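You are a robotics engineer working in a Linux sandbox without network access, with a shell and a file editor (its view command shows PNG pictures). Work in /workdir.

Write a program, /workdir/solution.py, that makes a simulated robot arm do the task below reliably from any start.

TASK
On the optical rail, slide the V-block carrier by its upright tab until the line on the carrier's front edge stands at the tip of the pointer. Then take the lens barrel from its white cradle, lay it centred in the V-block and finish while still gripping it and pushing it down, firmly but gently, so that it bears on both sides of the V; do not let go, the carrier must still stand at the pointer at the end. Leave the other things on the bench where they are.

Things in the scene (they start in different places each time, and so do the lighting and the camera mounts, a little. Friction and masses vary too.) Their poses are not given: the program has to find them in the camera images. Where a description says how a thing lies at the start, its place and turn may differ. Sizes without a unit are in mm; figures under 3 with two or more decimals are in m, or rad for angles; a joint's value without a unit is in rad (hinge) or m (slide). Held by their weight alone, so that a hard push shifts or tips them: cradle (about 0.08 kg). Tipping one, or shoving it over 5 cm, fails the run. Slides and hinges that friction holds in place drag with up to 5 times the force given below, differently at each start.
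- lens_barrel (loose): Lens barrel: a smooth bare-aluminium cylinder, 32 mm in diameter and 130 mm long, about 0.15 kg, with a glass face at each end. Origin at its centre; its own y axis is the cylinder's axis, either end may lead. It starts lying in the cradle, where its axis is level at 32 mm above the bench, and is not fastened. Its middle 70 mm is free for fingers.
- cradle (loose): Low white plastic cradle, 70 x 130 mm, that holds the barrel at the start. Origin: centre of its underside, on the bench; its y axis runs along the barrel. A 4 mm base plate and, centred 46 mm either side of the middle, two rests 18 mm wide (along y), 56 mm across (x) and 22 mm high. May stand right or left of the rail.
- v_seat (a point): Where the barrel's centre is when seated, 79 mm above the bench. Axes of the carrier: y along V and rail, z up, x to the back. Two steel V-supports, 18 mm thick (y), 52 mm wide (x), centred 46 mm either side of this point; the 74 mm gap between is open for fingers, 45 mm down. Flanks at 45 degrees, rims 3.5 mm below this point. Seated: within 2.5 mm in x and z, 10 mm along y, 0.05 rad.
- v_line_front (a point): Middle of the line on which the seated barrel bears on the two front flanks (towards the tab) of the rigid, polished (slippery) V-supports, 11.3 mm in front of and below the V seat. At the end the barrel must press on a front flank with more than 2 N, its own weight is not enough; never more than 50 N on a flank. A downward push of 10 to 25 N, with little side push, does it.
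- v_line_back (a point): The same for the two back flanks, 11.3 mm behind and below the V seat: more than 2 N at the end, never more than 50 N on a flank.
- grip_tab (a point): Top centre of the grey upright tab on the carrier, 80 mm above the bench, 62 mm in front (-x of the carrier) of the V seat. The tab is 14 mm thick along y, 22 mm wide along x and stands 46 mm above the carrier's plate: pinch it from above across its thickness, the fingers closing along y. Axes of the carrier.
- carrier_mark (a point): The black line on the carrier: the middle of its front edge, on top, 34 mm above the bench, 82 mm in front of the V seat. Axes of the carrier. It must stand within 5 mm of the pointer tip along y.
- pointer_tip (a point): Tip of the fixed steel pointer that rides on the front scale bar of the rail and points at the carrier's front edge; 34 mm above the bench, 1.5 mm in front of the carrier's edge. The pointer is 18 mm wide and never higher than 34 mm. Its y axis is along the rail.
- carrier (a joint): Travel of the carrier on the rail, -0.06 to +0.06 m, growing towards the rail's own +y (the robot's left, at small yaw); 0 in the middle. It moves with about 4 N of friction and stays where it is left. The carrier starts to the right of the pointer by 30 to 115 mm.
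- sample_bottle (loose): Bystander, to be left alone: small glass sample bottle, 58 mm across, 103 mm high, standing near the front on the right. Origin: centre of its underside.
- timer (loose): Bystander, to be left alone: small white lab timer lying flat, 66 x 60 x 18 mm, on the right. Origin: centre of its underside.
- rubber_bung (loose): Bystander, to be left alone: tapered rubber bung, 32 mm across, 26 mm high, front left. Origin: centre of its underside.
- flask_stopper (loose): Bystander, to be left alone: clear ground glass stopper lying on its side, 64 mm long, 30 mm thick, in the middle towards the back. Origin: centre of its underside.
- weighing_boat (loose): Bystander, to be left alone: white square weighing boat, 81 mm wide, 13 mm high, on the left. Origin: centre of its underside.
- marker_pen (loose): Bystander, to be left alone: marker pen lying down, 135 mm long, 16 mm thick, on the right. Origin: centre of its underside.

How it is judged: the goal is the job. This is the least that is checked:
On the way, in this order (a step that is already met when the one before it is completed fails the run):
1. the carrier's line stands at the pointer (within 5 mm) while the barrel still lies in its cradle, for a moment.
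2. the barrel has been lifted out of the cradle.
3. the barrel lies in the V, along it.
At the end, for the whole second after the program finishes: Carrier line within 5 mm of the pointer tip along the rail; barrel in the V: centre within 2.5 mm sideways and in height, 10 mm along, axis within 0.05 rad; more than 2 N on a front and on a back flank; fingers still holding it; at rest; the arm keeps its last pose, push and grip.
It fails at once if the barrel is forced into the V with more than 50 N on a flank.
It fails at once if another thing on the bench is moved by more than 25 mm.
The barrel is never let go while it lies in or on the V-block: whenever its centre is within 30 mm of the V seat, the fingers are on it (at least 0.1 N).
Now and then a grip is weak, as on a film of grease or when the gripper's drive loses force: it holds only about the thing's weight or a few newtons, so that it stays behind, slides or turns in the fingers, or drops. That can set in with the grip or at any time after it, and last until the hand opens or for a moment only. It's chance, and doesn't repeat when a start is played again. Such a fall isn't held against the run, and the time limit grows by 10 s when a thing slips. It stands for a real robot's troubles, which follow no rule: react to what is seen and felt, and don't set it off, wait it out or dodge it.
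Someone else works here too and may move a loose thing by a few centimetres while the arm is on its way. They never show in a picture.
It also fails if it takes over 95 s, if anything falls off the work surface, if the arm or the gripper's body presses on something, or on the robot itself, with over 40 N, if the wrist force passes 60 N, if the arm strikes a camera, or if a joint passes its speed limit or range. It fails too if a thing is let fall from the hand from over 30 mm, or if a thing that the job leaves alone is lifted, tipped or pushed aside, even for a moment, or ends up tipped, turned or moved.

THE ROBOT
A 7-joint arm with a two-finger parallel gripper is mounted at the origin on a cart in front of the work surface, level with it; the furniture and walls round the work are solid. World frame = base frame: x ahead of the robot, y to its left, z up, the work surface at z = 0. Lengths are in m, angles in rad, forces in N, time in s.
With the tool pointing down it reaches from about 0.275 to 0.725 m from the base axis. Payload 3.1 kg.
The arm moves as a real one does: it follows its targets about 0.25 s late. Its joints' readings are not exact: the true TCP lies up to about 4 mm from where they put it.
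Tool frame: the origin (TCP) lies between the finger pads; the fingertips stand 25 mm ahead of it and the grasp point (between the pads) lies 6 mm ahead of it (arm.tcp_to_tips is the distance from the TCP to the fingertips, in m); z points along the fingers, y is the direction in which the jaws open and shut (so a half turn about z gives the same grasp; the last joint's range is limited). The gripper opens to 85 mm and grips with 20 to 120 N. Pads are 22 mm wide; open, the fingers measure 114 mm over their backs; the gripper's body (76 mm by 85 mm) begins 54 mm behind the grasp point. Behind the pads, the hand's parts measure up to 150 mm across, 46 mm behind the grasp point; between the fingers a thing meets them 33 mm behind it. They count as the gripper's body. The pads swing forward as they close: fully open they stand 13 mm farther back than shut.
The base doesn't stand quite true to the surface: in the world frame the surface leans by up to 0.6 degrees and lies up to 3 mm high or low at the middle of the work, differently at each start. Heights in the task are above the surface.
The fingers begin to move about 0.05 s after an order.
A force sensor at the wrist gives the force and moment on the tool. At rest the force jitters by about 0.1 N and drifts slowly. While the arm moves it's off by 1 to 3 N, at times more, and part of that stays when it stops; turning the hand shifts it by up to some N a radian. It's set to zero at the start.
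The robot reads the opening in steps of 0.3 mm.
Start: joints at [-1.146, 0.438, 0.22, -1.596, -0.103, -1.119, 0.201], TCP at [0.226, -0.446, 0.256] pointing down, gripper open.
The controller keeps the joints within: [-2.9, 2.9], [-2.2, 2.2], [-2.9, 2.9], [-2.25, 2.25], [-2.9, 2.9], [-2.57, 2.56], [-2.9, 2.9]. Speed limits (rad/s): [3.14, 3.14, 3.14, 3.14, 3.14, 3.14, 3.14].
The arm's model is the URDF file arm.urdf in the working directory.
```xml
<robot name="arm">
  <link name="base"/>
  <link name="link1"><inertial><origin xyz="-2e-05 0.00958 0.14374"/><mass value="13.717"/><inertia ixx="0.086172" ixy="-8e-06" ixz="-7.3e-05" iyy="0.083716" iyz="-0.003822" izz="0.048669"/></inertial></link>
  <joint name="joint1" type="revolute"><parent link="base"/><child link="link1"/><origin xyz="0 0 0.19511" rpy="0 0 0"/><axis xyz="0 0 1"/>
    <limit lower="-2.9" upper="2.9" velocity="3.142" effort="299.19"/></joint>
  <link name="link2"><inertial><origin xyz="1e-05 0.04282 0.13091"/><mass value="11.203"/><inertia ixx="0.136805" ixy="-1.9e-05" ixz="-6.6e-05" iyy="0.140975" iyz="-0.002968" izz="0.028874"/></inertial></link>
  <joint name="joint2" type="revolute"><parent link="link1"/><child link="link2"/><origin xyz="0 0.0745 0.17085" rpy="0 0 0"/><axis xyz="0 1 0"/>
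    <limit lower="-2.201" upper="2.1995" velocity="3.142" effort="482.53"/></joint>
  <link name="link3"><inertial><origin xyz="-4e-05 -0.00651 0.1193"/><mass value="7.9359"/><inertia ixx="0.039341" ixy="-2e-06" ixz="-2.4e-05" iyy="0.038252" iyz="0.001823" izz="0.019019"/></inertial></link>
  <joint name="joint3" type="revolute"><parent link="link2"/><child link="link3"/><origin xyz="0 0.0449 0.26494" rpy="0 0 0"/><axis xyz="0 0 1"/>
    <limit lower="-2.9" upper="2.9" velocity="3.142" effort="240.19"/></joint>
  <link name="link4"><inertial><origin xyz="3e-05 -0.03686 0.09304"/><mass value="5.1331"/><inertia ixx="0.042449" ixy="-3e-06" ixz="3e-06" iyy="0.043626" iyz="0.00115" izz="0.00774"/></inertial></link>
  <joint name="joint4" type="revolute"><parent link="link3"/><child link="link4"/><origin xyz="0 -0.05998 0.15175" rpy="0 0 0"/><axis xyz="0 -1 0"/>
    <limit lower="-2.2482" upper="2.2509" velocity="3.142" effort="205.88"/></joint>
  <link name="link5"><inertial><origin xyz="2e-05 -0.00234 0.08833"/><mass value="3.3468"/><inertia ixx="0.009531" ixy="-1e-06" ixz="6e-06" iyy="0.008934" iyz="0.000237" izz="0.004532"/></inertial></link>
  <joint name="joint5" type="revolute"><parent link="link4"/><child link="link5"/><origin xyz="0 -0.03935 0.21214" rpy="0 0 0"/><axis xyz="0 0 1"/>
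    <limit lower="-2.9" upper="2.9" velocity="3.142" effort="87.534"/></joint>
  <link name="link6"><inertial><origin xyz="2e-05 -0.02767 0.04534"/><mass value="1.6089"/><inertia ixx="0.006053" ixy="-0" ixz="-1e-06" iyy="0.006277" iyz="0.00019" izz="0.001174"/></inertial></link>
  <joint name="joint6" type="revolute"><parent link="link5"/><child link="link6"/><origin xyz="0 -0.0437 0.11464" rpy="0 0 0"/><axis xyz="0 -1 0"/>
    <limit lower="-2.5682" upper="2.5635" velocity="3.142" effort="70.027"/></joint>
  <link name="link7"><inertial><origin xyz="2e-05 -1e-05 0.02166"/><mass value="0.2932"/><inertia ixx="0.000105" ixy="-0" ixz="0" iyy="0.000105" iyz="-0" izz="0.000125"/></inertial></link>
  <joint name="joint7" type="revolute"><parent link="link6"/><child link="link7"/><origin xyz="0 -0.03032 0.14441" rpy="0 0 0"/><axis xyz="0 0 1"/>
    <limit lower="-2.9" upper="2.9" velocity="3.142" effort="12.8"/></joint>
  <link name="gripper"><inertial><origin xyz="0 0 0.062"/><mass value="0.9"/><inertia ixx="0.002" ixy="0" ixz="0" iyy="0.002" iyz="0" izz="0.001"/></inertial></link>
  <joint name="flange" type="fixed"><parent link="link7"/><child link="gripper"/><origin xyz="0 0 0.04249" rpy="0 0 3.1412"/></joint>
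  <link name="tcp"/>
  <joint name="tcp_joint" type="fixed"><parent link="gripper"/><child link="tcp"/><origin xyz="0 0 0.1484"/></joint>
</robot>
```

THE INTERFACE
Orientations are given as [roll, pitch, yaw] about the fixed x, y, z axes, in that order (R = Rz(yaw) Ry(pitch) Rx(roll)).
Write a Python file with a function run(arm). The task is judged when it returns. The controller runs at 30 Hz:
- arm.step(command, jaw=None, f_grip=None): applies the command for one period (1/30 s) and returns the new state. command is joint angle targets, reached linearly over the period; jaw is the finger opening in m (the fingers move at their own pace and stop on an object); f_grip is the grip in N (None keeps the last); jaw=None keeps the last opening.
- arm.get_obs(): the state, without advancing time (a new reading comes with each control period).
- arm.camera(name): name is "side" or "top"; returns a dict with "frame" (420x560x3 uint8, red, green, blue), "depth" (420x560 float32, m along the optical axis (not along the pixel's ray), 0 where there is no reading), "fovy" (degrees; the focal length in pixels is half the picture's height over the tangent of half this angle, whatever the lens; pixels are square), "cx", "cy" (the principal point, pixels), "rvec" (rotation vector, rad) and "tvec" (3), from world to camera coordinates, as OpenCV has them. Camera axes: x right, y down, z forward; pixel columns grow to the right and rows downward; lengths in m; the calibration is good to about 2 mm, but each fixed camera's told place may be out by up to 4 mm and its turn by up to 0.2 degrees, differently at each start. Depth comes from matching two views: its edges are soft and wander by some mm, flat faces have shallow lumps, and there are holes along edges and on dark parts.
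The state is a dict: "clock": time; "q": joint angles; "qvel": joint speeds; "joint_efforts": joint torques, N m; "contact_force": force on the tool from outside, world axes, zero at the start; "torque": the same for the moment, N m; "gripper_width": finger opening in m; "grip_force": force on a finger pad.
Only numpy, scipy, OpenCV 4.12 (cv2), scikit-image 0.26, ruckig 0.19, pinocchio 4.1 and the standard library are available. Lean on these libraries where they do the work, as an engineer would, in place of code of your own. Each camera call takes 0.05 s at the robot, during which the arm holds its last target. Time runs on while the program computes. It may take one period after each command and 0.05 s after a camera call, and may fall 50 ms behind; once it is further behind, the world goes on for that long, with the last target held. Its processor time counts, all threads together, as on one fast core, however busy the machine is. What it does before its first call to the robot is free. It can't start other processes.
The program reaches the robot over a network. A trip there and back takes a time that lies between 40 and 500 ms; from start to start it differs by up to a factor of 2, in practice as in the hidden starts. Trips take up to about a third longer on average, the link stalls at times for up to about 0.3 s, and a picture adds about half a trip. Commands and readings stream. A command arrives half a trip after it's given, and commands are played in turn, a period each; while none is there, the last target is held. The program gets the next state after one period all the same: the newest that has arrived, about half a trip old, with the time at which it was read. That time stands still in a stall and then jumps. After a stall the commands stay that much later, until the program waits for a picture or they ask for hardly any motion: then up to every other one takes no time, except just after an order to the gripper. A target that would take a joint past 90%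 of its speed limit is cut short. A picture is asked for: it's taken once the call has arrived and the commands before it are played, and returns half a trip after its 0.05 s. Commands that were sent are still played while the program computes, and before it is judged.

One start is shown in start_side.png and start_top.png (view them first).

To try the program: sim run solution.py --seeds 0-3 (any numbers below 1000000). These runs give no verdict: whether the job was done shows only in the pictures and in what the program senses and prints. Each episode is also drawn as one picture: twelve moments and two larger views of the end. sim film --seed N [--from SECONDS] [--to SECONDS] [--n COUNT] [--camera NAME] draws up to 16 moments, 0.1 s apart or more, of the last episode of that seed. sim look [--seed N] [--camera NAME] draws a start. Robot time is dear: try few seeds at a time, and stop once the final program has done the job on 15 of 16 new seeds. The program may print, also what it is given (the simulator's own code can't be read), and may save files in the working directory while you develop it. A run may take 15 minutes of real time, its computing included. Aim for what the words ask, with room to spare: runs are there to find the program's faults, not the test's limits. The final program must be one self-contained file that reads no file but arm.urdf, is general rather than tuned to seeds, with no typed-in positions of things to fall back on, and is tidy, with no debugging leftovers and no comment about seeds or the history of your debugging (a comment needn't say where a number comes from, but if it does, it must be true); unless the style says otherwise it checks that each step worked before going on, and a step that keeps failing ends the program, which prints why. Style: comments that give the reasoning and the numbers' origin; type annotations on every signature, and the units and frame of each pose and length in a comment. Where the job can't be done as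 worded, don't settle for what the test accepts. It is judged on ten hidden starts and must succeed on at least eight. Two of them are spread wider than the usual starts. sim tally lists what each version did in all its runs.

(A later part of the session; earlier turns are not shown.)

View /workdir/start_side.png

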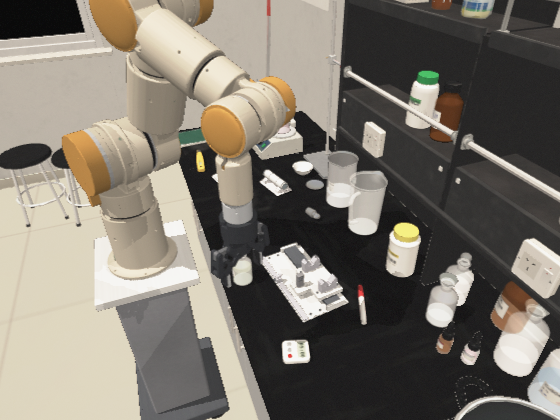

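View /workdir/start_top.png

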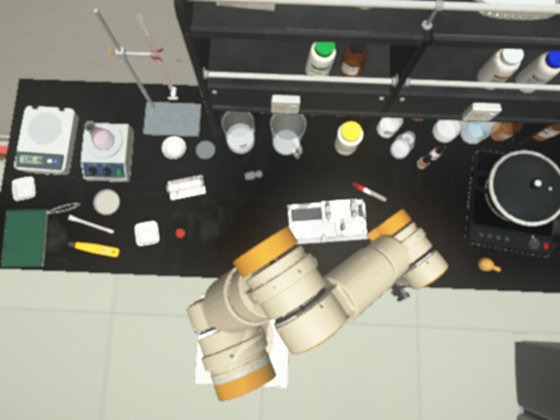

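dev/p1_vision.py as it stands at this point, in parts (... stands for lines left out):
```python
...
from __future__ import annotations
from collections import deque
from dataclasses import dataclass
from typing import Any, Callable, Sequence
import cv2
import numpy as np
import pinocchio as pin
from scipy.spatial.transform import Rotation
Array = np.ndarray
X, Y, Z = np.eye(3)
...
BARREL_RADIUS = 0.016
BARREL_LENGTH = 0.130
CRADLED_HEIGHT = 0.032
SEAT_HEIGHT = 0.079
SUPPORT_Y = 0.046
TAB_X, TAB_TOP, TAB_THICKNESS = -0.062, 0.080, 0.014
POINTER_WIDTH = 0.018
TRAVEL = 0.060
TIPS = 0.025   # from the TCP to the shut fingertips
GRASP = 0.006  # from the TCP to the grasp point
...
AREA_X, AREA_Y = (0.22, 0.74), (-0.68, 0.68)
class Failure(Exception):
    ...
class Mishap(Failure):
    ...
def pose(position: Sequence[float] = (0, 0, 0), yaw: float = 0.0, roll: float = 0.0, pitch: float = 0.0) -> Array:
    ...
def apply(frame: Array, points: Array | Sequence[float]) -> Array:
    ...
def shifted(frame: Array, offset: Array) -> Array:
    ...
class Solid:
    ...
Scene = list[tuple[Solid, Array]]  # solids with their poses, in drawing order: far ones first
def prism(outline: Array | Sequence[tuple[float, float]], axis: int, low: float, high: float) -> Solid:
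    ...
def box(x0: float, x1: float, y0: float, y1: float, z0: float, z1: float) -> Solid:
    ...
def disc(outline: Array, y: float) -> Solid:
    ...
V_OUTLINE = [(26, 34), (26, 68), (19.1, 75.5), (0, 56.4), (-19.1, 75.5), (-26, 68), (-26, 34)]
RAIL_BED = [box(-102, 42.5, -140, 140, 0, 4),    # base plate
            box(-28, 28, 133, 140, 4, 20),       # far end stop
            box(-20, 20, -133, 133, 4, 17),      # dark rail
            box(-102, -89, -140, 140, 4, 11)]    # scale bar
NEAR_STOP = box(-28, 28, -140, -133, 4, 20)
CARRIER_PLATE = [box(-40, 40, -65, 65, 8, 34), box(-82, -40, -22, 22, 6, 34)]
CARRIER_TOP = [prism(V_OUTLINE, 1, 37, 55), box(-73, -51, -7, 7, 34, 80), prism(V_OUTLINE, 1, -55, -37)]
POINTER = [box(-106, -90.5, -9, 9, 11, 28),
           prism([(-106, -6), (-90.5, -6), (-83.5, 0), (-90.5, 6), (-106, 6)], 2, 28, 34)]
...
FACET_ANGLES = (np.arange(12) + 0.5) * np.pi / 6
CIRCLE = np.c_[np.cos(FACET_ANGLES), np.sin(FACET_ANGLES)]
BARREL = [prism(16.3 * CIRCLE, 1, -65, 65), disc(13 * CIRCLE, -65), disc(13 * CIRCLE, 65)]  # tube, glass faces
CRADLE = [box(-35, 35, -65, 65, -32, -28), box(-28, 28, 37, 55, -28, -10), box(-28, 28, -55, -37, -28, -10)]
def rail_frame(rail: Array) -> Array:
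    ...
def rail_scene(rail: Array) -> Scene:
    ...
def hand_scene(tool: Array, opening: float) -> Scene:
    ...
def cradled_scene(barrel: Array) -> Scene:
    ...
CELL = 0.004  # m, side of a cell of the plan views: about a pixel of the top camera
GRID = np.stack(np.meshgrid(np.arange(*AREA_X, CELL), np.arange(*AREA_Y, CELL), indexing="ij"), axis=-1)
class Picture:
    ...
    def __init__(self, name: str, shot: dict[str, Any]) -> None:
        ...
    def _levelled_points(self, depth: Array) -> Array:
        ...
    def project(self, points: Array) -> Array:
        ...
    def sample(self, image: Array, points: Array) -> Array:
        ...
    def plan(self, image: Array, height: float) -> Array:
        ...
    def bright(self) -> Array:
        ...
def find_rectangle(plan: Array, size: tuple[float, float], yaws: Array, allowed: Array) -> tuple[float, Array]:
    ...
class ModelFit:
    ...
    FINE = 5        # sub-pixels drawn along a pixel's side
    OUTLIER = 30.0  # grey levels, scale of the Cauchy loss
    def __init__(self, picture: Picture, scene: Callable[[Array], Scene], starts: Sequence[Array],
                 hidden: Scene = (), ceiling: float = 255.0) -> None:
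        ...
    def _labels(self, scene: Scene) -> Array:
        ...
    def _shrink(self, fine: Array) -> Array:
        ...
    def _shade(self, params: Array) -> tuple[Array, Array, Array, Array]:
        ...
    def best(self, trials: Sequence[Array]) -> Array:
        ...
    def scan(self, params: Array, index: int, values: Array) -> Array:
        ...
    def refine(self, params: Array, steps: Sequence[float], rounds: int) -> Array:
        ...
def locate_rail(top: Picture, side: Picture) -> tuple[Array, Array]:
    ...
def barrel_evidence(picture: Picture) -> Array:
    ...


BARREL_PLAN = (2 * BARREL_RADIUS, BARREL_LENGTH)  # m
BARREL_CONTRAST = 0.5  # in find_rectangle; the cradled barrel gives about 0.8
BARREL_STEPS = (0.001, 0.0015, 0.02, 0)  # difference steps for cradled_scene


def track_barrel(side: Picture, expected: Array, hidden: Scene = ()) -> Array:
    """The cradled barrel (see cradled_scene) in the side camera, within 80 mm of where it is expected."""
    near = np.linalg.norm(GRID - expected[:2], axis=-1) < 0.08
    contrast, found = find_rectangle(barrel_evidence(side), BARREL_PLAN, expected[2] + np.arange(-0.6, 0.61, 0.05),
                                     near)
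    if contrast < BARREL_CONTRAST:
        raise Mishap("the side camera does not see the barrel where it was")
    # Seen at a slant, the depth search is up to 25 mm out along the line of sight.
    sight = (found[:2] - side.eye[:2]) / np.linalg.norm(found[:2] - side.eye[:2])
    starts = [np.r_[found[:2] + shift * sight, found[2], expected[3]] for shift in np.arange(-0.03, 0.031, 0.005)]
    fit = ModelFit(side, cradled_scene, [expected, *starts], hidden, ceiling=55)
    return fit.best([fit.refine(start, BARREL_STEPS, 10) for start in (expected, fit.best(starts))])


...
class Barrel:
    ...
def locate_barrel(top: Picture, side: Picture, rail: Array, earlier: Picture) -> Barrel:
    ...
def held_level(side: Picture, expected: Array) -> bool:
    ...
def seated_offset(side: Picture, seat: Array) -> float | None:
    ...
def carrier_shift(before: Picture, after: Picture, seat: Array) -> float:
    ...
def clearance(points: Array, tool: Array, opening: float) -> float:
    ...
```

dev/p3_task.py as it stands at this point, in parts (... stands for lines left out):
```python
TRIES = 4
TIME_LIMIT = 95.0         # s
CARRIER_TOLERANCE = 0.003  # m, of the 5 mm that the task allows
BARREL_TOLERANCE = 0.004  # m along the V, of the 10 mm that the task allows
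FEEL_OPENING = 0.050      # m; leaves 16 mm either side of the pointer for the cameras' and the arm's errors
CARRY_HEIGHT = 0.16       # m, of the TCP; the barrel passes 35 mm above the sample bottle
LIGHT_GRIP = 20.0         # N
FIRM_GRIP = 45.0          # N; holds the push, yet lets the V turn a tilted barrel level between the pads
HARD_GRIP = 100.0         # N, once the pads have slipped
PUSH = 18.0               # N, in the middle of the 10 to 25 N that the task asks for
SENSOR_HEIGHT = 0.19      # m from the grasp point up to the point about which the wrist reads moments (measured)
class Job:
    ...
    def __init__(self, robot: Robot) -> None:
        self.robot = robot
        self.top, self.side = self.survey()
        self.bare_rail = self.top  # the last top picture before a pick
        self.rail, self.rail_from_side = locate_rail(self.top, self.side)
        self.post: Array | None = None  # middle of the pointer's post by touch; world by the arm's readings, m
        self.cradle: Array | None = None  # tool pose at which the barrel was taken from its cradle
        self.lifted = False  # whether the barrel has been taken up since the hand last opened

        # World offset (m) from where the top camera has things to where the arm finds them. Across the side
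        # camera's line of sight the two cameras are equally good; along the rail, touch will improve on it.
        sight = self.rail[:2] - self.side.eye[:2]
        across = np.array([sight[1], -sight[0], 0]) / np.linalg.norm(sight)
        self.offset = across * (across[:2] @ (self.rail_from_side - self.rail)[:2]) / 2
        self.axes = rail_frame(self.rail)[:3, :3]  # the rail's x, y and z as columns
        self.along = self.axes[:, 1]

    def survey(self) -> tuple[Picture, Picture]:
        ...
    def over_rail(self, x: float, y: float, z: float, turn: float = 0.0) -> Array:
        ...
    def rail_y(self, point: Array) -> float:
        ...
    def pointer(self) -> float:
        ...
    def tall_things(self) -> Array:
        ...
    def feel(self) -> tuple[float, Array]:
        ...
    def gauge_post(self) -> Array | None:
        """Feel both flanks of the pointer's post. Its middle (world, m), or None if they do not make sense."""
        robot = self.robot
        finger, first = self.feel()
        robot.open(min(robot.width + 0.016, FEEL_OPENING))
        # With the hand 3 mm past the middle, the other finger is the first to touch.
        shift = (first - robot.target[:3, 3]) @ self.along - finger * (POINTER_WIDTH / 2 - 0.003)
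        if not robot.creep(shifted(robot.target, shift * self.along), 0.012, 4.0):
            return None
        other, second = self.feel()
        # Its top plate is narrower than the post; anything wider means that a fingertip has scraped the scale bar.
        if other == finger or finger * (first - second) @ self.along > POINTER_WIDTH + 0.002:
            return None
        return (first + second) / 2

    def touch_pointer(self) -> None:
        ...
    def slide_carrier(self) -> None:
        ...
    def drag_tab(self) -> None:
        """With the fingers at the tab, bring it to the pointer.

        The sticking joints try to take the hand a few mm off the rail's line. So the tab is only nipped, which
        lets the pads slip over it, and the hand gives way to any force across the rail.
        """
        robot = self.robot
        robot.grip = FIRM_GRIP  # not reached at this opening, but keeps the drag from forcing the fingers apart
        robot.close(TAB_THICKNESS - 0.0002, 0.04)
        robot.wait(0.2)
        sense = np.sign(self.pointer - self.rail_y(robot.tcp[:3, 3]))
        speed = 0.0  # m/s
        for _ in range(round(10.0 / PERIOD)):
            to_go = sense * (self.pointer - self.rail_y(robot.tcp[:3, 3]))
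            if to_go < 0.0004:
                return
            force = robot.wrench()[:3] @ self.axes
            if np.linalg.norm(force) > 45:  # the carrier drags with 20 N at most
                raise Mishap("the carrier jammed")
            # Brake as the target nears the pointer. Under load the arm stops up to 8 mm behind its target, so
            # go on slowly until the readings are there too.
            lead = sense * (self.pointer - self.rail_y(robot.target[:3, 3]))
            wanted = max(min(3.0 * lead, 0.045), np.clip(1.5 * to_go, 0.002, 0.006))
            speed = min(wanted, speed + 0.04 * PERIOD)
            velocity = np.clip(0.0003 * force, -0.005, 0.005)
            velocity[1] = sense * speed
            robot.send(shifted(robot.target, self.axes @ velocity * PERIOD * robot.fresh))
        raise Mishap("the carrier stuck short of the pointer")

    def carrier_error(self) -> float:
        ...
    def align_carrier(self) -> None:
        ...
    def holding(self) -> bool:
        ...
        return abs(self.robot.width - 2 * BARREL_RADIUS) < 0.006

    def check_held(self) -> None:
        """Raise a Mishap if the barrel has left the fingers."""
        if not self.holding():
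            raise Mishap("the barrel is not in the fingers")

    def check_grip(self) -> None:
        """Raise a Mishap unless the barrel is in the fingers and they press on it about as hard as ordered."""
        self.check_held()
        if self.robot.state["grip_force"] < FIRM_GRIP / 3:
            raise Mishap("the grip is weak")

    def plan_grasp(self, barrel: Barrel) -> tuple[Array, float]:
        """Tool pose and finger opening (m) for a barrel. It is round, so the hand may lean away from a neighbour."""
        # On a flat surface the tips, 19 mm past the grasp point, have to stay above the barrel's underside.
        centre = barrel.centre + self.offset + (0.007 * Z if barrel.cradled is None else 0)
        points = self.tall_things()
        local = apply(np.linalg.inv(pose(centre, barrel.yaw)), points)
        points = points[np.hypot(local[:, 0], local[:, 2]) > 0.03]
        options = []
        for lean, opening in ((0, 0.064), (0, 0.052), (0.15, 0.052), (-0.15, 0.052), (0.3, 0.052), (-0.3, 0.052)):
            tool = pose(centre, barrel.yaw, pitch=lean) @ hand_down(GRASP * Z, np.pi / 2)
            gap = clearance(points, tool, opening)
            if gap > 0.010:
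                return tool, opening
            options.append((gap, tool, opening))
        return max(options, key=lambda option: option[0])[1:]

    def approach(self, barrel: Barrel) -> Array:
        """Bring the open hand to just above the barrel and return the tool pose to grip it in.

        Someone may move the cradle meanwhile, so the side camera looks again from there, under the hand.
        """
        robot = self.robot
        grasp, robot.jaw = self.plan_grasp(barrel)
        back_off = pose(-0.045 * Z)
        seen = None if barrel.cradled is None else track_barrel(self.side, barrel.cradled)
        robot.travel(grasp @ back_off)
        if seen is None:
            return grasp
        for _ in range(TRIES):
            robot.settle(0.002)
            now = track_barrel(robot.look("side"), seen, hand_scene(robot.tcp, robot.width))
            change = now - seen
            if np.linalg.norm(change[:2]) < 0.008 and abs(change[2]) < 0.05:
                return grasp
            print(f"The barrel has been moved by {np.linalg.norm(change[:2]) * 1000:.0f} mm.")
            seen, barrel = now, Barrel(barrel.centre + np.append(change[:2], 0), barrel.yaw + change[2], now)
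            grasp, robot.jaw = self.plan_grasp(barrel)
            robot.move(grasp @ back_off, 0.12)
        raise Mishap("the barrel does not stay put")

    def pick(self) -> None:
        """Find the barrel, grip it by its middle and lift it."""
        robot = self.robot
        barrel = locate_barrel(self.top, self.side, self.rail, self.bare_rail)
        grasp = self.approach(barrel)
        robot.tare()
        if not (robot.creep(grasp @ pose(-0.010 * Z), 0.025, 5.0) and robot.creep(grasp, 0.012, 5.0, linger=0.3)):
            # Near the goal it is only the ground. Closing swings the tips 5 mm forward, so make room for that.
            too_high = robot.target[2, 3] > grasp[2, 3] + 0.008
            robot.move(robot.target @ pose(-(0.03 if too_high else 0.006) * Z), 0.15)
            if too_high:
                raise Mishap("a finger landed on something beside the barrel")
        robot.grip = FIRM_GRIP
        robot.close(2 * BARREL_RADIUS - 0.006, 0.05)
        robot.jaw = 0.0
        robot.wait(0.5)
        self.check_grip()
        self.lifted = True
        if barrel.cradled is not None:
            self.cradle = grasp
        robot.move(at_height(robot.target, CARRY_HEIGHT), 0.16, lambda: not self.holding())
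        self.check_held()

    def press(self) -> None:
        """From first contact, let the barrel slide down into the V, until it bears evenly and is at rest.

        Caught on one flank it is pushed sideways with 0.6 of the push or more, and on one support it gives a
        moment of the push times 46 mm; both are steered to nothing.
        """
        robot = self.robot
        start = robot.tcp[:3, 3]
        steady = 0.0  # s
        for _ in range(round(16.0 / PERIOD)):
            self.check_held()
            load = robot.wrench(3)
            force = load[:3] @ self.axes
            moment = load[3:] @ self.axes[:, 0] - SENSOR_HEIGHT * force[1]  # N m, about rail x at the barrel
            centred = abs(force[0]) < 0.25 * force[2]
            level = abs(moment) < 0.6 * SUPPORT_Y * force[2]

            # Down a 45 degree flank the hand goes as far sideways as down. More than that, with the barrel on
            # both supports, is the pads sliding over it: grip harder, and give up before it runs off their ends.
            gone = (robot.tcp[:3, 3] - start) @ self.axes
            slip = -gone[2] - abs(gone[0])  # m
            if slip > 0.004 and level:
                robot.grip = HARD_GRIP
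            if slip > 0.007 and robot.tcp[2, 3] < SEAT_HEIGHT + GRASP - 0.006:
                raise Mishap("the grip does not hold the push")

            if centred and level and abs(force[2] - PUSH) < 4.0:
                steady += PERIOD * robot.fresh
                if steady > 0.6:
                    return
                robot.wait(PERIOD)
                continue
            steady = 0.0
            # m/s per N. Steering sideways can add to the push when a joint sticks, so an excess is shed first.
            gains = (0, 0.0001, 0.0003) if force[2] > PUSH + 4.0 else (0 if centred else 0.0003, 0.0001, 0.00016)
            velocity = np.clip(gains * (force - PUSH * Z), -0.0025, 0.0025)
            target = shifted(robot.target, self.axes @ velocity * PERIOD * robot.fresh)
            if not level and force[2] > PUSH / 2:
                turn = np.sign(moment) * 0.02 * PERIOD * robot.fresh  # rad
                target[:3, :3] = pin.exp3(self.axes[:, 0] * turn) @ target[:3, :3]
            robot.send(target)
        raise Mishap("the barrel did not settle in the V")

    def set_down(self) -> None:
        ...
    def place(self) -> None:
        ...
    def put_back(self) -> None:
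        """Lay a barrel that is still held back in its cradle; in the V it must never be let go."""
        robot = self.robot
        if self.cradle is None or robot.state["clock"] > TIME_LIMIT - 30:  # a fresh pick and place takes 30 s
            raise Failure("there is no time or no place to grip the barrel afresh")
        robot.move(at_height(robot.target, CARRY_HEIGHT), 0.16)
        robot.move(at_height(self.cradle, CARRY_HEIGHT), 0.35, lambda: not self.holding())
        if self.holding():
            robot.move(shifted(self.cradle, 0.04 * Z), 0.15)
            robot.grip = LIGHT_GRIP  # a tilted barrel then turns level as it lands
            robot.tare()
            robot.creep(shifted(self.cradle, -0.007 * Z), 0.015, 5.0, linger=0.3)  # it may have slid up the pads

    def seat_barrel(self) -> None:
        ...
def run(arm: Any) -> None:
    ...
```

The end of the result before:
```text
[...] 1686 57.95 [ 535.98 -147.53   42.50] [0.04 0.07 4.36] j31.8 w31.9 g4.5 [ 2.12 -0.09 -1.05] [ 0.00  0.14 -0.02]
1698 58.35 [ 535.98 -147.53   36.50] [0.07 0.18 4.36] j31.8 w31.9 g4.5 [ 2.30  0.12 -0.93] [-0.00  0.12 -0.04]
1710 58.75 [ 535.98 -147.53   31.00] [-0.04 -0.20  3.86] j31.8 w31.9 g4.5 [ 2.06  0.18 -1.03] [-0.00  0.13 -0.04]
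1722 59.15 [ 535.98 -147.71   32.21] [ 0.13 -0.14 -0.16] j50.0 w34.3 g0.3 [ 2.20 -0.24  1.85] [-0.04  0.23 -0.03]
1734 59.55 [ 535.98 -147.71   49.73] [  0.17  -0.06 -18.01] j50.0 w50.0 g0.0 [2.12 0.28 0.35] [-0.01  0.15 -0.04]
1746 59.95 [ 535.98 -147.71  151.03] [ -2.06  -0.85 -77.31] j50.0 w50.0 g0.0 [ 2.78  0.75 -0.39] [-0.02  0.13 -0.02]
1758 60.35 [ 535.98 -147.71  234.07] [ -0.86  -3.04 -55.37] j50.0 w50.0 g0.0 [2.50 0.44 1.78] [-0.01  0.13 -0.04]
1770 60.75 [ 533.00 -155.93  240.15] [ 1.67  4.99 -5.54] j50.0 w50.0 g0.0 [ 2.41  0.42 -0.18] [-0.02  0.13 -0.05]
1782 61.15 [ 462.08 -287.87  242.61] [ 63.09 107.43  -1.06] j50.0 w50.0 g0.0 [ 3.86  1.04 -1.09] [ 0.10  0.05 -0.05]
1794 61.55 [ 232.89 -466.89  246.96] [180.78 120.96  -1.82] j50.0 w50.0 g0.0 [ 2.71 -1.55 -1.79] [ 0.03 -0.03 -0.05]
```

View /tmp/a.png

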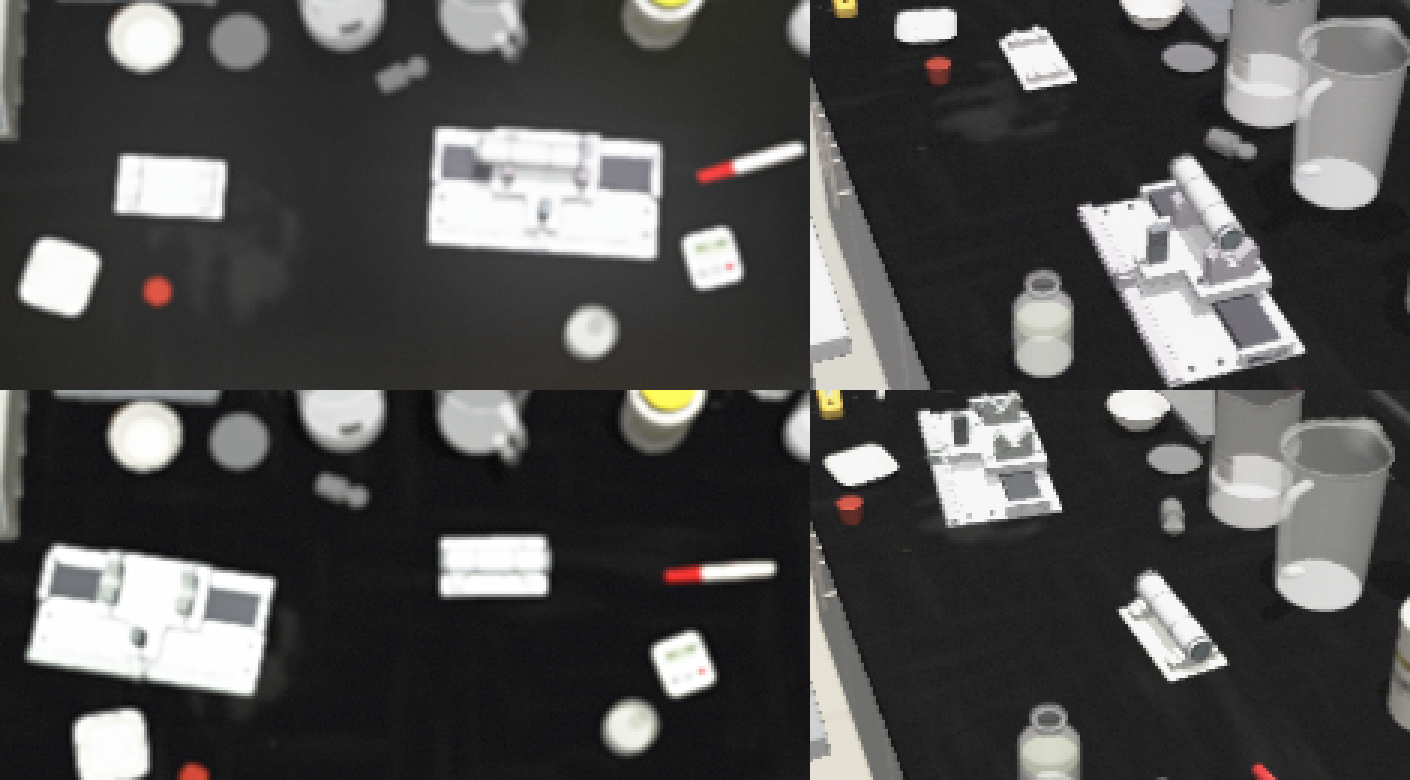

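```bash
cd /workdir/dev; python - <<'E'
s=open('p1_vision.py').read()
s=s.replace('''hidden: Scene = ()) -> Array:
    """The cradled barrel (see cradled_scene) in the side camera, within 80 mm of where it is expected."""''','''hidden: Scene = ()) -> Array | None:
    """The cradled barrel (see cradled_scene) in the side camera; None if it is not within 80 mm of `expected`."""''')
s=s.replace('''        raise Mishap("the side camera does not see the barrel where it was")''','''        return None''')
open('p1_vision.py','w').write(s)
s=open('p3_task.py').read()
s=s.replace('''            now = track_barrel(robot.look("side"), seen, hand_scene(robot.tcp, robot.width))
''','''            now = track_barrel(robot.look("side"), seen, hand_scene(robot.tcp, robot.width))
            if now is None:
                if self.unseen is not None and np.linalg.norm(self.unseen - barrel.centre) < 0.008:
                    return grasp  # a second survey found it in the same place: it is only hidden
                self.unseen = barrel.centre
                raise Mishap("the barrel is not to be seen under the hand")
''')
s=s.replace('''        self.lifted = False  # whether''','''        self.unseen: Array | None = None  # world place (m) where the barrel could not be seen under the hand
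        self.lifted = False  # whether''')
a=s.index("    def check_grip(");b=s.index("    def plan_grasp(")
s=s[:a]+'''    def grip_is_weak(self) -> bool:
        """Whether the fingers press with much less than the ordered force."""
        return self.robot.state["grip_force"] < 0.6 * FIRM_GRIP

    def check_grip(self) -> None:
        """Raise a Mishap unless the barrel is in the fingers and firmly gripped."""
        self.check_held()
        if self.grip_is_weak():
            raise Mishap("the grip is weak")

'''+s[b:]
a=s.index("        robot.grip = FIRM_GRIP\n        robot.close(2 * BARREL");b=s.index("    def press(")
s=s[:a]+'''        self.grip_barrel()
        self.lifted = True
        if barrel.cradled is not None:
            self.cradle = grasp
        robot.move(at_height(robot.target, CARRY_HEIGHT), 0.16, lambda: not self.holding())
        self.check_grip()

    def grip_barrel(self) -> None:
        """Close on the barrel, slowly so as not to knock the cradle; after a weak grip, open and close once more."""
        robot = self.robot
        robot.grip = FIRM_GRIP
        for retry in (False, True):
            if retry:
                print("The grip is weak; gripping again.")
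                robot.open(FEEL_OPENING)
            robot.close(2 * BARREL_RADIUS - 0.006, 0.05)
            robot.jaw = 0.0
            robot.wait(0.5)
            self.check_held()
            if not self.grip_is_weak():
                return
        raise Mishap("the grip stays weak")

'''+s[b:]
s=s.replace('''        options = []
''','''        # Either end may lead; a half turn keeps the last joint within its range.
        yaw = barrel.yaw - np.pi * (barrel.yaw - np.arctan2(centre[1], centre[0]) > 1.2)
        options = []
''').replace("tool = pose(centre, barrel.yaw, pitch=lean)","tool = pose(centre, yaw, pitch=lean)")
s=s.replace('''        robot.move(at_height(robot.target, CARRY_HEIGHT), 0.16)
        robot.move(at_height(self.cradle, CARRY_HEIGHT), 0.35, lambda: not self.holding())
''','''        robot.move(at_height(robot.target, CARRY_HEIGHT), 0.16, lambda: not self.holding())
        robot.move(at_height(self.cradle, CARRY_HEIGHT), 0.35, lambda: not self.holding())
''')
open('p3_task.py','w').write(s)
E
cat p1_vision.py p2_robot.py p3_task.py > sol.py; cp sol.py ../solution.py; awk 'length>120{print FILENAME": "FNR}' sol.py; cd ..; python - <<'E'
import solution as S, numpy as np
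class A:
    def get_obs(s): return {'q':np.array([-1.146,0.438,0.22,-1.596,-0.103,-1.119,0.201])}
r=S.Robot(A());bad=[]
for rad in (.28,.3,.35,.5,.65,.7,.72):
  for th in (-.8,0,.8):
    for z in (.035,.16,.24):
      for dy in (-.6,0,1.57,2.77):
        g=S.hand_down([rad*np.cos(th),rad*np.sin(th),z],th+dy);seed=r.home.copy();seed[0]=th;seed[6]=th-np.arctan2(g[1,0],g[0,0])
        try:r.inverse(g,seed)
        except S.Failure: bad.append((rad,th,z,dy))
print([b for b in bad if b[1]==0], len(bad))
E
sed -n '/^# The job/,$p' solution.py
```

```text
[(0.28, 0, 0.035, -0.6), (0.28, 0, 0.035, 0), (0.28, 0, 0.035, 1.57), (0.28, 0, 0.035, 2.77), (0.28, 0, 0.16, -0.6), (0.28, 0, 0.16, 0), (0.28, 0, 0.16, 1.57), (0.28, 0, 0.16, 2.77), (0.28, 0, 0.24, -0.6), (0.28, 0, 0.24, 0), (0.28, 0, 0.24, 1.57), (0.28, 0, 0.24, 2.77), (0.3, 0, 0.035, -0.6), (0.3, 0, 0.035, 0), (0.3, 0, 0.035, 1.57), (0.3, 0, 0.035, 2.77), (0.3, 0, 0.16, -0.6), (0.3, 0, 0.16, 0), (0.3, 0, 0.16, 1.57), (0.3, 0, 0.16, 2.77), (0.35, 0, 0.035, -0.6), (0.35, 0, 0.035, 0), (0.35, 0, 0.035, 1.57), (0.35, 0, 0.035, 2.77), (0.72, 0, 0.24, -0.6), (0.72, 0, 0.24, 0), (0.72, 0, 0.24, 1.57), (0.72, 0, 0.24, 2.77)] 98
# The job
# ---------------------------------------------------------------------------------------------------

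TRIES = 4
TIME_LIMIT = 95.0         # s
CARRIER_TOLERANCE = 0.003  # m, of the 5 mm that the task allows
BARREL_TOLERANCE = 0.004  # m along the V, of the 10 mm that the task allows
FEEL_OPENING = 0.050      # m; leaves 16 mm either side of the pointer for the cameras' and the arm's errors
CARRY_HEIGHT = 0.16       # m, of the TCP; the barrel passes 35 mm above the sample bottle
LIGHT_GRIP = 20.0         # N
FIRM_GRIP = 45.0          # N; holds the push, yet lets the V turn a tilted barrel level between the pads
HARD_GRIP = 100.0         # N, once the pads have slipped
PUSH = 18.0               # N, in the middle of the 10 to 25 N that the task asks for
SENSOR_HEIGHT = 0.19      # m from the grasp point up to the point about which the wrist reads moments (measured)


class Job:
    """The steps of the task, and what has been learnt about the bench."""

    def __init__(self, robot: Robot) -> None:
        self.robot = robot
        self.top, self.side = self.survey()
        self.bare_rail = self.top  # the last top picture before a pick
        self.rail, self.rail_from_side = locate_rail(self.top, self.side)
        self.post: Array | None = None  # middle of the pointer's post by touch; world by the arm's readings, m
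        self.cradle: Array | None = None  # tool pose at which the barrel was taken from its cradle
        self.unseen: Array | None = None  # world place (m) where the barrel could not be seen under the hand
        self.lifted = False  # whether the barrel has been taken up since the hand last opened

        # World offset (m) from where the top camera has things to where the arm finds them. Across the side
        # camera's line of sight the two cameras are equally good; along the rail, touch will improve on it.
        sight = self.rail[:2] - self.side.eye[:2]
        across = np.array([sight[1], -sight[0], 0]) / np.linalg.norm(sight)
        self.offset = across * (across[:2] @ (self.rail_from_side - self.rail)[:2]) / 2
        self.axes = rail_frame(self.rail)[:3, :3]  # the rail's x, y and z as columns
        self.along = self.axes[:, 1]

    def survey(self) -> tuple[Picture, Picture]:
        """The top and the side picture, with the arm out of the way."""
        self.robot.stand_aside()
        return self.robot.look("top"), self.robot.look("side")

    def over_rail(self, x: float, y: float, z: float, turn: float = 0.0) -> Array:
        """Tool pose with the TCP at a point of the rail frame (m); at `turn` 0 rad the jaws close along the rail."""
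        return hand_down(apply(rail_frame(self.rail), (x, y, z)) + self.offset, self.rail[2] + turn)

    def rail_y(self, point: Array) -> float:
        """Rail y (m) of a world point (m) given by the arm's readings."""
        return float((point - self.over_rail(0, 0, 0)[:3, 3]) @ self.along)

    @property
    def pointer(self) -> float:
        """Rail y (m) of the pointer: by touch if it has been felt, else by the side camera."""
        return float(self.rail[4]) if self.post is None else self.rail_y(self.post)

    def tall_things(self) -> Array:
        """World points (m) of the last survey that stand high enough to meet the wide part of the hand."""
        points = np.vstack([self.top.points.reshape(-1, 3), self.side.points.reshape(-1, 3)])
        return points[(points[:, 2] > 0.06) & (points[:, 2] < 0.25) & (points[:, 0] > AREA_X[0])]

    # --- the carrier ---

    def feel(self) -> tuple[float, Array]:
        """Close the fingers until the first of them touches; the arm stands still, so 1.5 N is felt for sure.

        Returns which finger it was (+1 or -1 along the rail) and the world position (m) of its pad.
        """
        robot = self.robot
        robot.grip = LIGHT_GRIP
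        robot.tare()
        if robot.close(0.004, 0.018,
                       lambda: abs(robot.wrench(1)[:3] @ self.along) > 1.5 or robot.state["grip_force"] > 1.0):
            raise Mishap("there was nothing between the fingers")
        finger = float(np.sign(robot.wrench(1)[:3] @ self.along))
        return finger, robot.tcp[:3, 3] + self.along * finger * robot.width / 2

    def gauge_post(self) -> Array | None:
        """Feel both flanks of the pointer's post. Its middle (world, m), or None if they do not make sense."""
        robot = self.robot
        finger, first = self.feel()
        robot.open(min(robot.width + 0.016, FEEL_OPENING))
        # With the hand 3 mm past the middle, the other finger is the first to touch.
        shift = (first - robot.target[:3, 3]) @ self.along - finger * (POINTER_WIDTH / 2 - 0.003)
        if not robot.creep(shifted(robot.target, shift * self.along), 0.012, 4.0):
            return None
        other, second = self.feel()
        # Its top plate is narrower than the post; anything wider means that a fingertip has scraped the scale bar.
        if other == finger or finger * (first - second) @ self.along > POINTER_WIDTH + 0.002:
            return None
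        return (first + second) / 2

    def touch_pointer(self) -> None:
        """Find the pointer's post by touch, if there is room for the hand."""
        robot = self.robot
        # The pads cover the post and keep 7 mm from the carrier's edge. The tips go half way between the scale
        # bar (11 mm) and the pointer's top (34 mm), as the bench and the arm together may be 10 mm out in height.
        goal = self.over_rail(-0.100, self.pointer, 0.022 + TIPS)
        points = self.tall_things()
        in_front = points[(points - goal[:3, 3]) @ self.axes[:, 0] < -0.01]
        if clearance(in_front, goal, FEEL_OPENING) > 0.008:
            robot.jaw = FEEL_OPENING
            robot.travel(shifted(goal, 0.018 * Z))
            for _ in range(2):
                robot.tare()
                if not robot.creep(goal, 0.012, 4.0, linger=0.3):
                    break
                try:
                    self.post = self.gauge_post()
                    goal = shifted(goal, 0.005 * Z)  # for another try, clear of the scale bar
                except Mishap:
                    goal = shifted(goal, -0.005 * Z)  # the fingers closed above the pointer
                robot.open(FEEL_OPENING)
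                if self.post is not None:
                    break
            robot.move(at_height(robot.target, TAB_TOP + TIPS + 0.015), 0.2)
        if self.post is None:
            print("The pointer could not be felt; going by the camera.")

    def slide_carrier(self) -> None:
        """Pinch the tab, slide the carrier to the pointer and let go."""
        robot = self.robot
        goal = self.over_rail(TAB_X, self.rail[3], TAB_TOP - 0.018 + TIPS)
        above = shifted(goal, 0.030 * Z)
        robot.jaw = FEEL_OPENING
        if np.linalg.norm(robot.target[:2, 3] - goal[:2, 3]) < 0.2:
            robot.move(above, 0.2)
        else:
            robot.travel(above)
        try:
            robot.tare()
            if not robot.creep(goal, 0.025, 5.0, linger=0.3):
                raise Mishap("a finger landed on the tab")

            # The top camera places the carrier on the rail to about 2 mm, so the tab ties the arm to the rail.
            finger, pad = self.feel()
            tab = self.rail_y(pad) - finger * TAB_THICKNESS / 2
            centred = shifted(robot.target, (tab - self.rail_y(robot.target[:3, 3])) * self.along)
            self.offset = self.offset + (tab - self.rail[3]) * self.along

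            # Closing off centre could jam the carrier against its end stop.
            robot.open(robot.width + 0.004)
            robot.move(centred, 0.03)
            robot.tare()
            self.drag_tab()
        finally:
            robot.halt()
            robot.wait(0.2)
            robot.open(FEEL_OPENING)

    def drag_tab(self) -> None:
        """With the fingers at the tab, bring it to the pointer.

        The sticking joints try to take the hand a few mm off the rail's line. So the tab is only nipped, which
        lets the pads slip over it, and the hand gives way to any force across the rail.
        """
        robot = self.robot
        robot.grip = FIRM_GRIP  # not reached at this opening, but keeps the drag from forcing the fingers apart
        robot.close(TAB_THICKNESS - 0.0002, 0.04)
        robot.wait(0.2)
        sense = np.sign(self.pointer - self.rail_y(robot.tcp[:3, 3]))
        speed = 0.0  # m/s
        for _ in range(round(10.0 / PERIOD)):
            to_go = sense * (self.pointer - self.rail_y(robot.tcp[:3, 3]))
            if to_go < 0.0004:
                return
            force = robot.wrench()[:3] @ self.axes
            if np.linalg.norm(force) > 45:  # the carrier drags with 20 N at most
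                raise Mishap("the carrier jammed")
            # Brake as the target nears the pointer. Under load the arm stops up to 8 mm behind its target, so
            # go on slowly until the readings are there too.
            lead = sense * (self.pointer - self.rail_y(robot.target[:3, 3]))
            wanted = max(min(3.0 * lead, 0.045), np.clip(1.5 * to_go, 0.002, 0.006))
            speed = min(wanted, speed + 0.04 * PERIOD)
            velocity = np.clip(0.0003 * force, -0.005, 0.005)
            velocity[1] = sense * speed
            robot.send(shifted(robot.target, self.axes @ velocity * PERIOD * robot.fresh))
        raise Mishap("the carrier stuck short of the pointer")

    def carrier_error(self) -> float:
        """Rail y (m) from the pointer to the carrier in the last survey; updates the carrier's place."""
        fit = ModelFit(self.top, rail_scene, [self.rail])
        self.rail = fit.refine(fit.scan(self.rail, 3, np.arange(-TRAVEL, TRAVEL + 0.001, 0.006)),
                               (0, 0, 0, 0.0012, 0), 8)
        return float(self.rail[3] - self.pointer)

    def align_carrier(self) -> None:
        """Slide the carrier until the top camera agrees that it stands at the pointer."""
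        for _ in range(TRIES):
            try:
                self.slide_carrier()
            except Mishap as mishap:
                print(f"Sliding the carrier: {mishap}.")
            self.top, self.side = self.survey()
            error = self.carrier_error()
            print(f"The carrier stands {error * 1000:+.1f} mm from the pointer "
                  f"({(self.rail[3] - self.rail[4]) * 1000:+.1f} mm by the cameras alone).")
            if abs(error) < CARRIER_TOLERANCE:
                self.bare_rail = self.top
                return
        raise Failure("the carrier could not be brought to the pointer")

    # --- the barrel ---

    def holding(self) -> bool:
        """Whether the fingers are a barrel's width apart; they sink 2 mm into their pads."""
        return abs(self.robot.width - 2 * BARREL_RADIUS) < 0.006

    def check_held(self) -> None:
        """Raise a Mishap if the barrel has left the fingers."""
        if not self.holding():
            raise Mishap("the barrel is not in the fingers")

    def grip_is_weak(self) -> bool:
        """Whether the fingers press with much less than the ordered force."""
        return self.robot.state["grip_force"] < 0.6 * FIRM_GRIP

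    def check_grip(self) -> None:
        """Raise a Mishap unless the barrel is in the fingers and firmly gripped."""
        self.check_held()
        if self.grip_is_weak():
            raise Mishap("the grip is weak")

    def plan_grasp(self, barrel: Barrel) -> tuple[Array, float]:
        """Tool pose and finger opening (m) for a barrel. It is round, so the hand may lean away from a neighbour."""
        # On a flat surface the tips, 19 mm past the grasp point, have to stay above the barrel's underside.
        centre = barrel.centre + self.offset + (0.007 * Z if barrel.cradled is None else 0)
        points = self.tall_things()
        local = apply(np.linalg.inv(pose(centre, barrel.yaw)), points)
        points = points[np.hypot(local[:, 0], local[:, 2]) > 0.03]
        # Either end may lead; a half turn keeps the last joint within its range.
        yaw = barrel.yaw - np.pi * (barrel.yaw - np.arctan2(centre[1], centre[0]) > 1.2)
        options = []
        for lean, opening in ((0, 0.064), (0, 0.052), (0.15, 0.052), (-0.15, 0.052), (0.3, 0.052), (-0.3, 0.052)):
            tool = pose(centre, yaw, pitch=lean) @ hand_down(GRASP * Z, np.pi / 2)
            gap = clearance(points, tool, opening)
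            if gap > 0.010:
                return tool, opening
            options.append((gap, tool, opening))
        return max(options, key=lambda option: option[0])[1:]

    def approach(self, barrel: Barrel) -> Array:
        """Bring the open hand to just above the barrel and return the tool pose to grip it in.

        Someone may move the cradle meanwhile, so the side camera looks again from there, under the hand.
        """
        robot = self.robot
        grasp, robot.jaw = self.plan_grasp(barrel)
        back_off = pose(-0.045 * Z)
        seen = None if barrel.cradled is None else track_barrel(self.side, barrel.cradled)
        robot.travel(grasp @ back_off)
        if seen is None:
            return grasp
        for _ in range(TRIES):
            robot.settle(0.002)
            now = track_barrel(robot.look("side"), seen, hand_scene(robot.tcp, robot.width))
            if now is None:
                if self.unseen is not None and np.linalg.norm(self.unseen - barrel.centre) < 0.008:
                    return grasp  # a second survey found it in the same place: it is only hidden
                self.unseen = barrel.centre
                raise Mishap("the barrel is not to be seen under the hand")
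            change = now - seen
            if np.linalg.norm(change[:2]) < 0.008 and abs(change[2]) < 0.05:
                return grasp
            print(f"The barrel has been moved by {np.linalg.norm(change[:2]) * 1000:.0f} mm.")
            seen, barrel = now, Barrel(barrel.centre + np.append(change[:2], 0), barrel.yaw + change[2], now)
            grasp, robot.jaw = self.plan_grasp(barrel)
            robot.move(grasp @ back_off, 0.12)
        raise Mishap("the barrel does not stay put")

    def pick(self) -> None:
        """Find the barrel, grip it by its middle and lift it."""
        robot = self.robot
        barrel = locate_barrel(self.top, self.side, self.rail, self.bare_rail)
        grasp = self.approach(barrel)
        robot.tare()
        if not (robot.creep(grasp @ pose(-0.010 * Z), 0.025, 5.0) and robot.creep(grasp, 0.012, 5.0, linger=0.3)):
            # Near the goal it is only the ground. Closing swings the tips 5 mm forward, so make room for that.
            too_high = robot.target[2, 3] > grasp[2, 3] + 0.008
            robot.move(robot.target @ pose(-(0.03 if too_high else 0.006) * Z), 0.15)
            if too_high:
                raise Mishap("a finger landed on something beside the barrel")
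        self.grip_barrel()
        self.lifted = True
        if barrel.cradled is not None:
            self.cradle = grasp
        robot.move(at_height(robot.target, CARRY_HEIGHT), 0.16, lambda: not self.holding())
        self.check_grip()

    def grip_barrel(self) -> None:
        """Close on the barrel, slowly so as not to knock the cradle; after a weak grip, open and close once more."""
        robot = self.robot
        robot.grip = FIRM_GRIP
        for retry in (False, True):
            if retry:
                print("The grip is weak; gripping again.")
                robot.open(FEEL_OPENING)
            robot.close(2 * BARREL_RADIUS - 0.006, 0.05)
            robot.jaw = 0.0
            robot.wait(0.5)
            self.check_held()
            if not self.grip_is_weak():
                return
        raise Mishap("the grip stays weak")

    def press(self) -> None:
        """From first contact, let the barrel slide down into the V, until it bears evenly and is at rest.

        Caught on one flank it is pushed sideways with 0.6 of the push or more, and on one support it gives a
        moment of the push times 46 mm; both are steered to nothing.
        """
        robot = self.robot
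        start = robot.tcp[:3, 3]
        steady = 0.0  # s
        for _ in range(round(16.0 / PERIOD)):
            self.check_held()
            load = robot.wrench(3)
            force = load[:3] @ self.axes
            moment = load[3:] @ self.axes[:, 0] - SENSOR_HEIGHT * force[1]  # N m, about rail x at the barrel
            centred = abs(force[0]) < 0.25 * force[2]
            level = abs(moment) < 0.6 * SUPPORT_Y * force[2]

            # Down a 45 degree flank the hand goes as far sideways as down. More than that, with the barrel on
            # both supports, is the pads sliding over it: grip harder, and give up before it runs off their ends.
            gone = (robot.tcp[:3, 3] - start) @ self.axes
            slip = -gone[2] - abs(gone[0])  # m
            if slip > 0.004 and level:
                robot.grip = HARD_GRIP
            if slip > 0.007 and robot.tcp[2, 3] < SEAT_HEIGHT + GRASP - 0.006:
                raise Mishap("the grip does not hold the push")

            if centred and level and abs(force[2] - PUSH) < 4.0:
                steady += PERIOD * robot.fresh
                if steady > 0.6:
                    return
                robot.wait(PERIOD)
                continue
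            steady = 0.0
            # m/s per N. Steering sideways can add to the push when a joint sticks, so an excess is shed first.
            gains = (0, 0.0001, 0.0003) if force[2] > PUSH + 4.0 else (0 if centred else 0.0003, 0.0001, 0.00016)
            velocity = np.clip(gains * (force - PUSH * Z), -0.0025, 0.0025)
            target = shifted(robot.target, self.axes @ velocity * PERIOD * robot.fresh)
            if not level and force[2] > PUSH / 2:
                turn = np.sign(moment) * 0.02 * PERIOD * robot.fresh  # rad
                target[:3, :3] = pin.exp3(self.axes[:, 0] * turn) @ target[:3, :3]
            robot.send(target)
        raise Mishap("the barrel did not settle in the V")

    def set_down(self) -> None:
        """Lower the barrel, from 12 mm or less above the V, until it touches; then press it home."""
        if self.robot.creep(at_height(self.robot.target, SEAT_HEIGHT + GRASP - 0.022), 0.006, 2.5):
            self.check_held()
            raise Mishap("the barrel did not meet the V")
        self.press()

    def place(self) -> None:
        """Carry the barrel to the V, seat it, and see that it is centred and the carrier still in place."""
        robot = self.robot
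        seat = self.over_rail(0, self.rail[3], SEAT_HEIGHT + GRASP, np.pi / 2)
        seen_seat = rail_frame(self.rail_from_side) @ pose((0, self.rail[3], SEAT_HEIGHT))
        robot.move(at_height(seat, CARRY_HEIGHT), 0.35, lambda: not self.holding())
        robot.settle(0.003)
        self.check_grip()
        if not held_level(robot.look("side"), at_height(seen_seat, CARRY_HEIGHT - GRASP)):
            raise Mishap("the barrel has turned or slid in the fingers")

        # A barrel that has slipped may hang up to 35 mm lower, so the guard starts there.
        robot.move(shifted(seat, 0.035 * Z), 0.1)
        robot.tare()
        if robot.creep(shifted(seat, 0.009 * Z), 0.012, 2.5):
            self.set_down()
        else:
            self.press()

        for _ in range(TRIES):
            side = robot.look("side")
            moved = carrier_shift(self.side, side, seen_seat)
            if abs(moved) > CARRIER_TOLERANCE + 0.001:
                raise Mishap(f"the carrier has moved by {moved * 1000:+.0f} mm")
            offset = seated_offset(side, seen_seat)
            if offset is None or abs(offset) < BARREL_TOLERANCE:
                self.press()
                print("The barrel's end is not to be seen; it is centred by reckoning." if offset is None else
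                      f"The barrel lies {offset * 1000:+.1f} mm from the middle of the V-block.")
                return
            print(f"The barrel lies {offset * 1000:+.1f} mm off; lifting it to centre it.")
            goal = shifted(robot.target, -offset * self.along)
            if abs(self.rail_y(goal[:3, 3]) - self.rail[3]) > 0.020:  # the pads meet the supports at 26 mm
                raise Mishap("the barrel is held too far from its middle")
            height = robot.tcp[2, 3] + 0.007
            robot.move(at_height(robot.target, height), 0.02)
            robot.settle(0.002)
            robot.move(at_height(goal, height), 0.03)
            robot.tare()
            self.set_down()
        raise Mishap("the barrel could not be centred")

    def put_back(self) -> None:
        """Lay a barrel that is still held back in its cradle; in the V it must never be let go."""
        robot = self.robot
        if self.cradle is None or robot.state["clock"] > TIME_LIMIT - 30:  # a fresh pick and place takes 30 s
            raise Failure("there is no time or no place to grip the barrel afresh")
        robot.move(at_height(robot.target, CARRY_HEIGHT), 0.16, lambda: not self.holding())
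        robot.move(at_height(self.cradle, CARRY_HEIGHT), 0.35, lambda: not self.holding())
        if self.holding():
            robot.move(shifted(self.cradle, 0.04 * Z), 0.15)
            robot.grip = LIGHT_GRIP  # a tilted barrel then turns level as it lands
            robot.tare()
            robot.creep(shifted(self.cradle, -0.007 * Z), 0.015, 5.0, linger=0.3)  # it may have slid up the pads

    def seat_barrel(self) -> None:
        """Pick and place, starting afresh after a slip or a drop."""
        robot = self.robot
        for _ in range(TRIES):
            try:
                self.pick()
                self.place()
                return
            except Mishap as mishap:
                print(f"Starting afresh: {mishap}.")
            if self.lifted and self.holding():
                self.put_back()
            self.lifted = False
            robot.open(max(robot.jaw, FEEL_OPENING))
            self.top, self.side = self.survey()
            if abs(self.carrier_error()) > CARRIER_TOLERANCE + 0.001:
                self.align_carrier()
        raise Failure(f"the barrel was not seated in {TRIES} tries")


def run(arm: Any) -> None:
    """Do the job, or print why it could not be done."""
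    robot = Robot(arm)
    try:
        job = Job(robot)
        job.touch_pointer()
        job.align_carrier()
        job.seat_barrel()
    except Failure as failure:
        print(f"Stopped: {failure}.")
        return
    force = robot.wrench(6)[:3] @ job.axes
    print(f"Done: pushing down with {force[2]:.1f} N and sideways with {force[0]:+.1f} N.")
```

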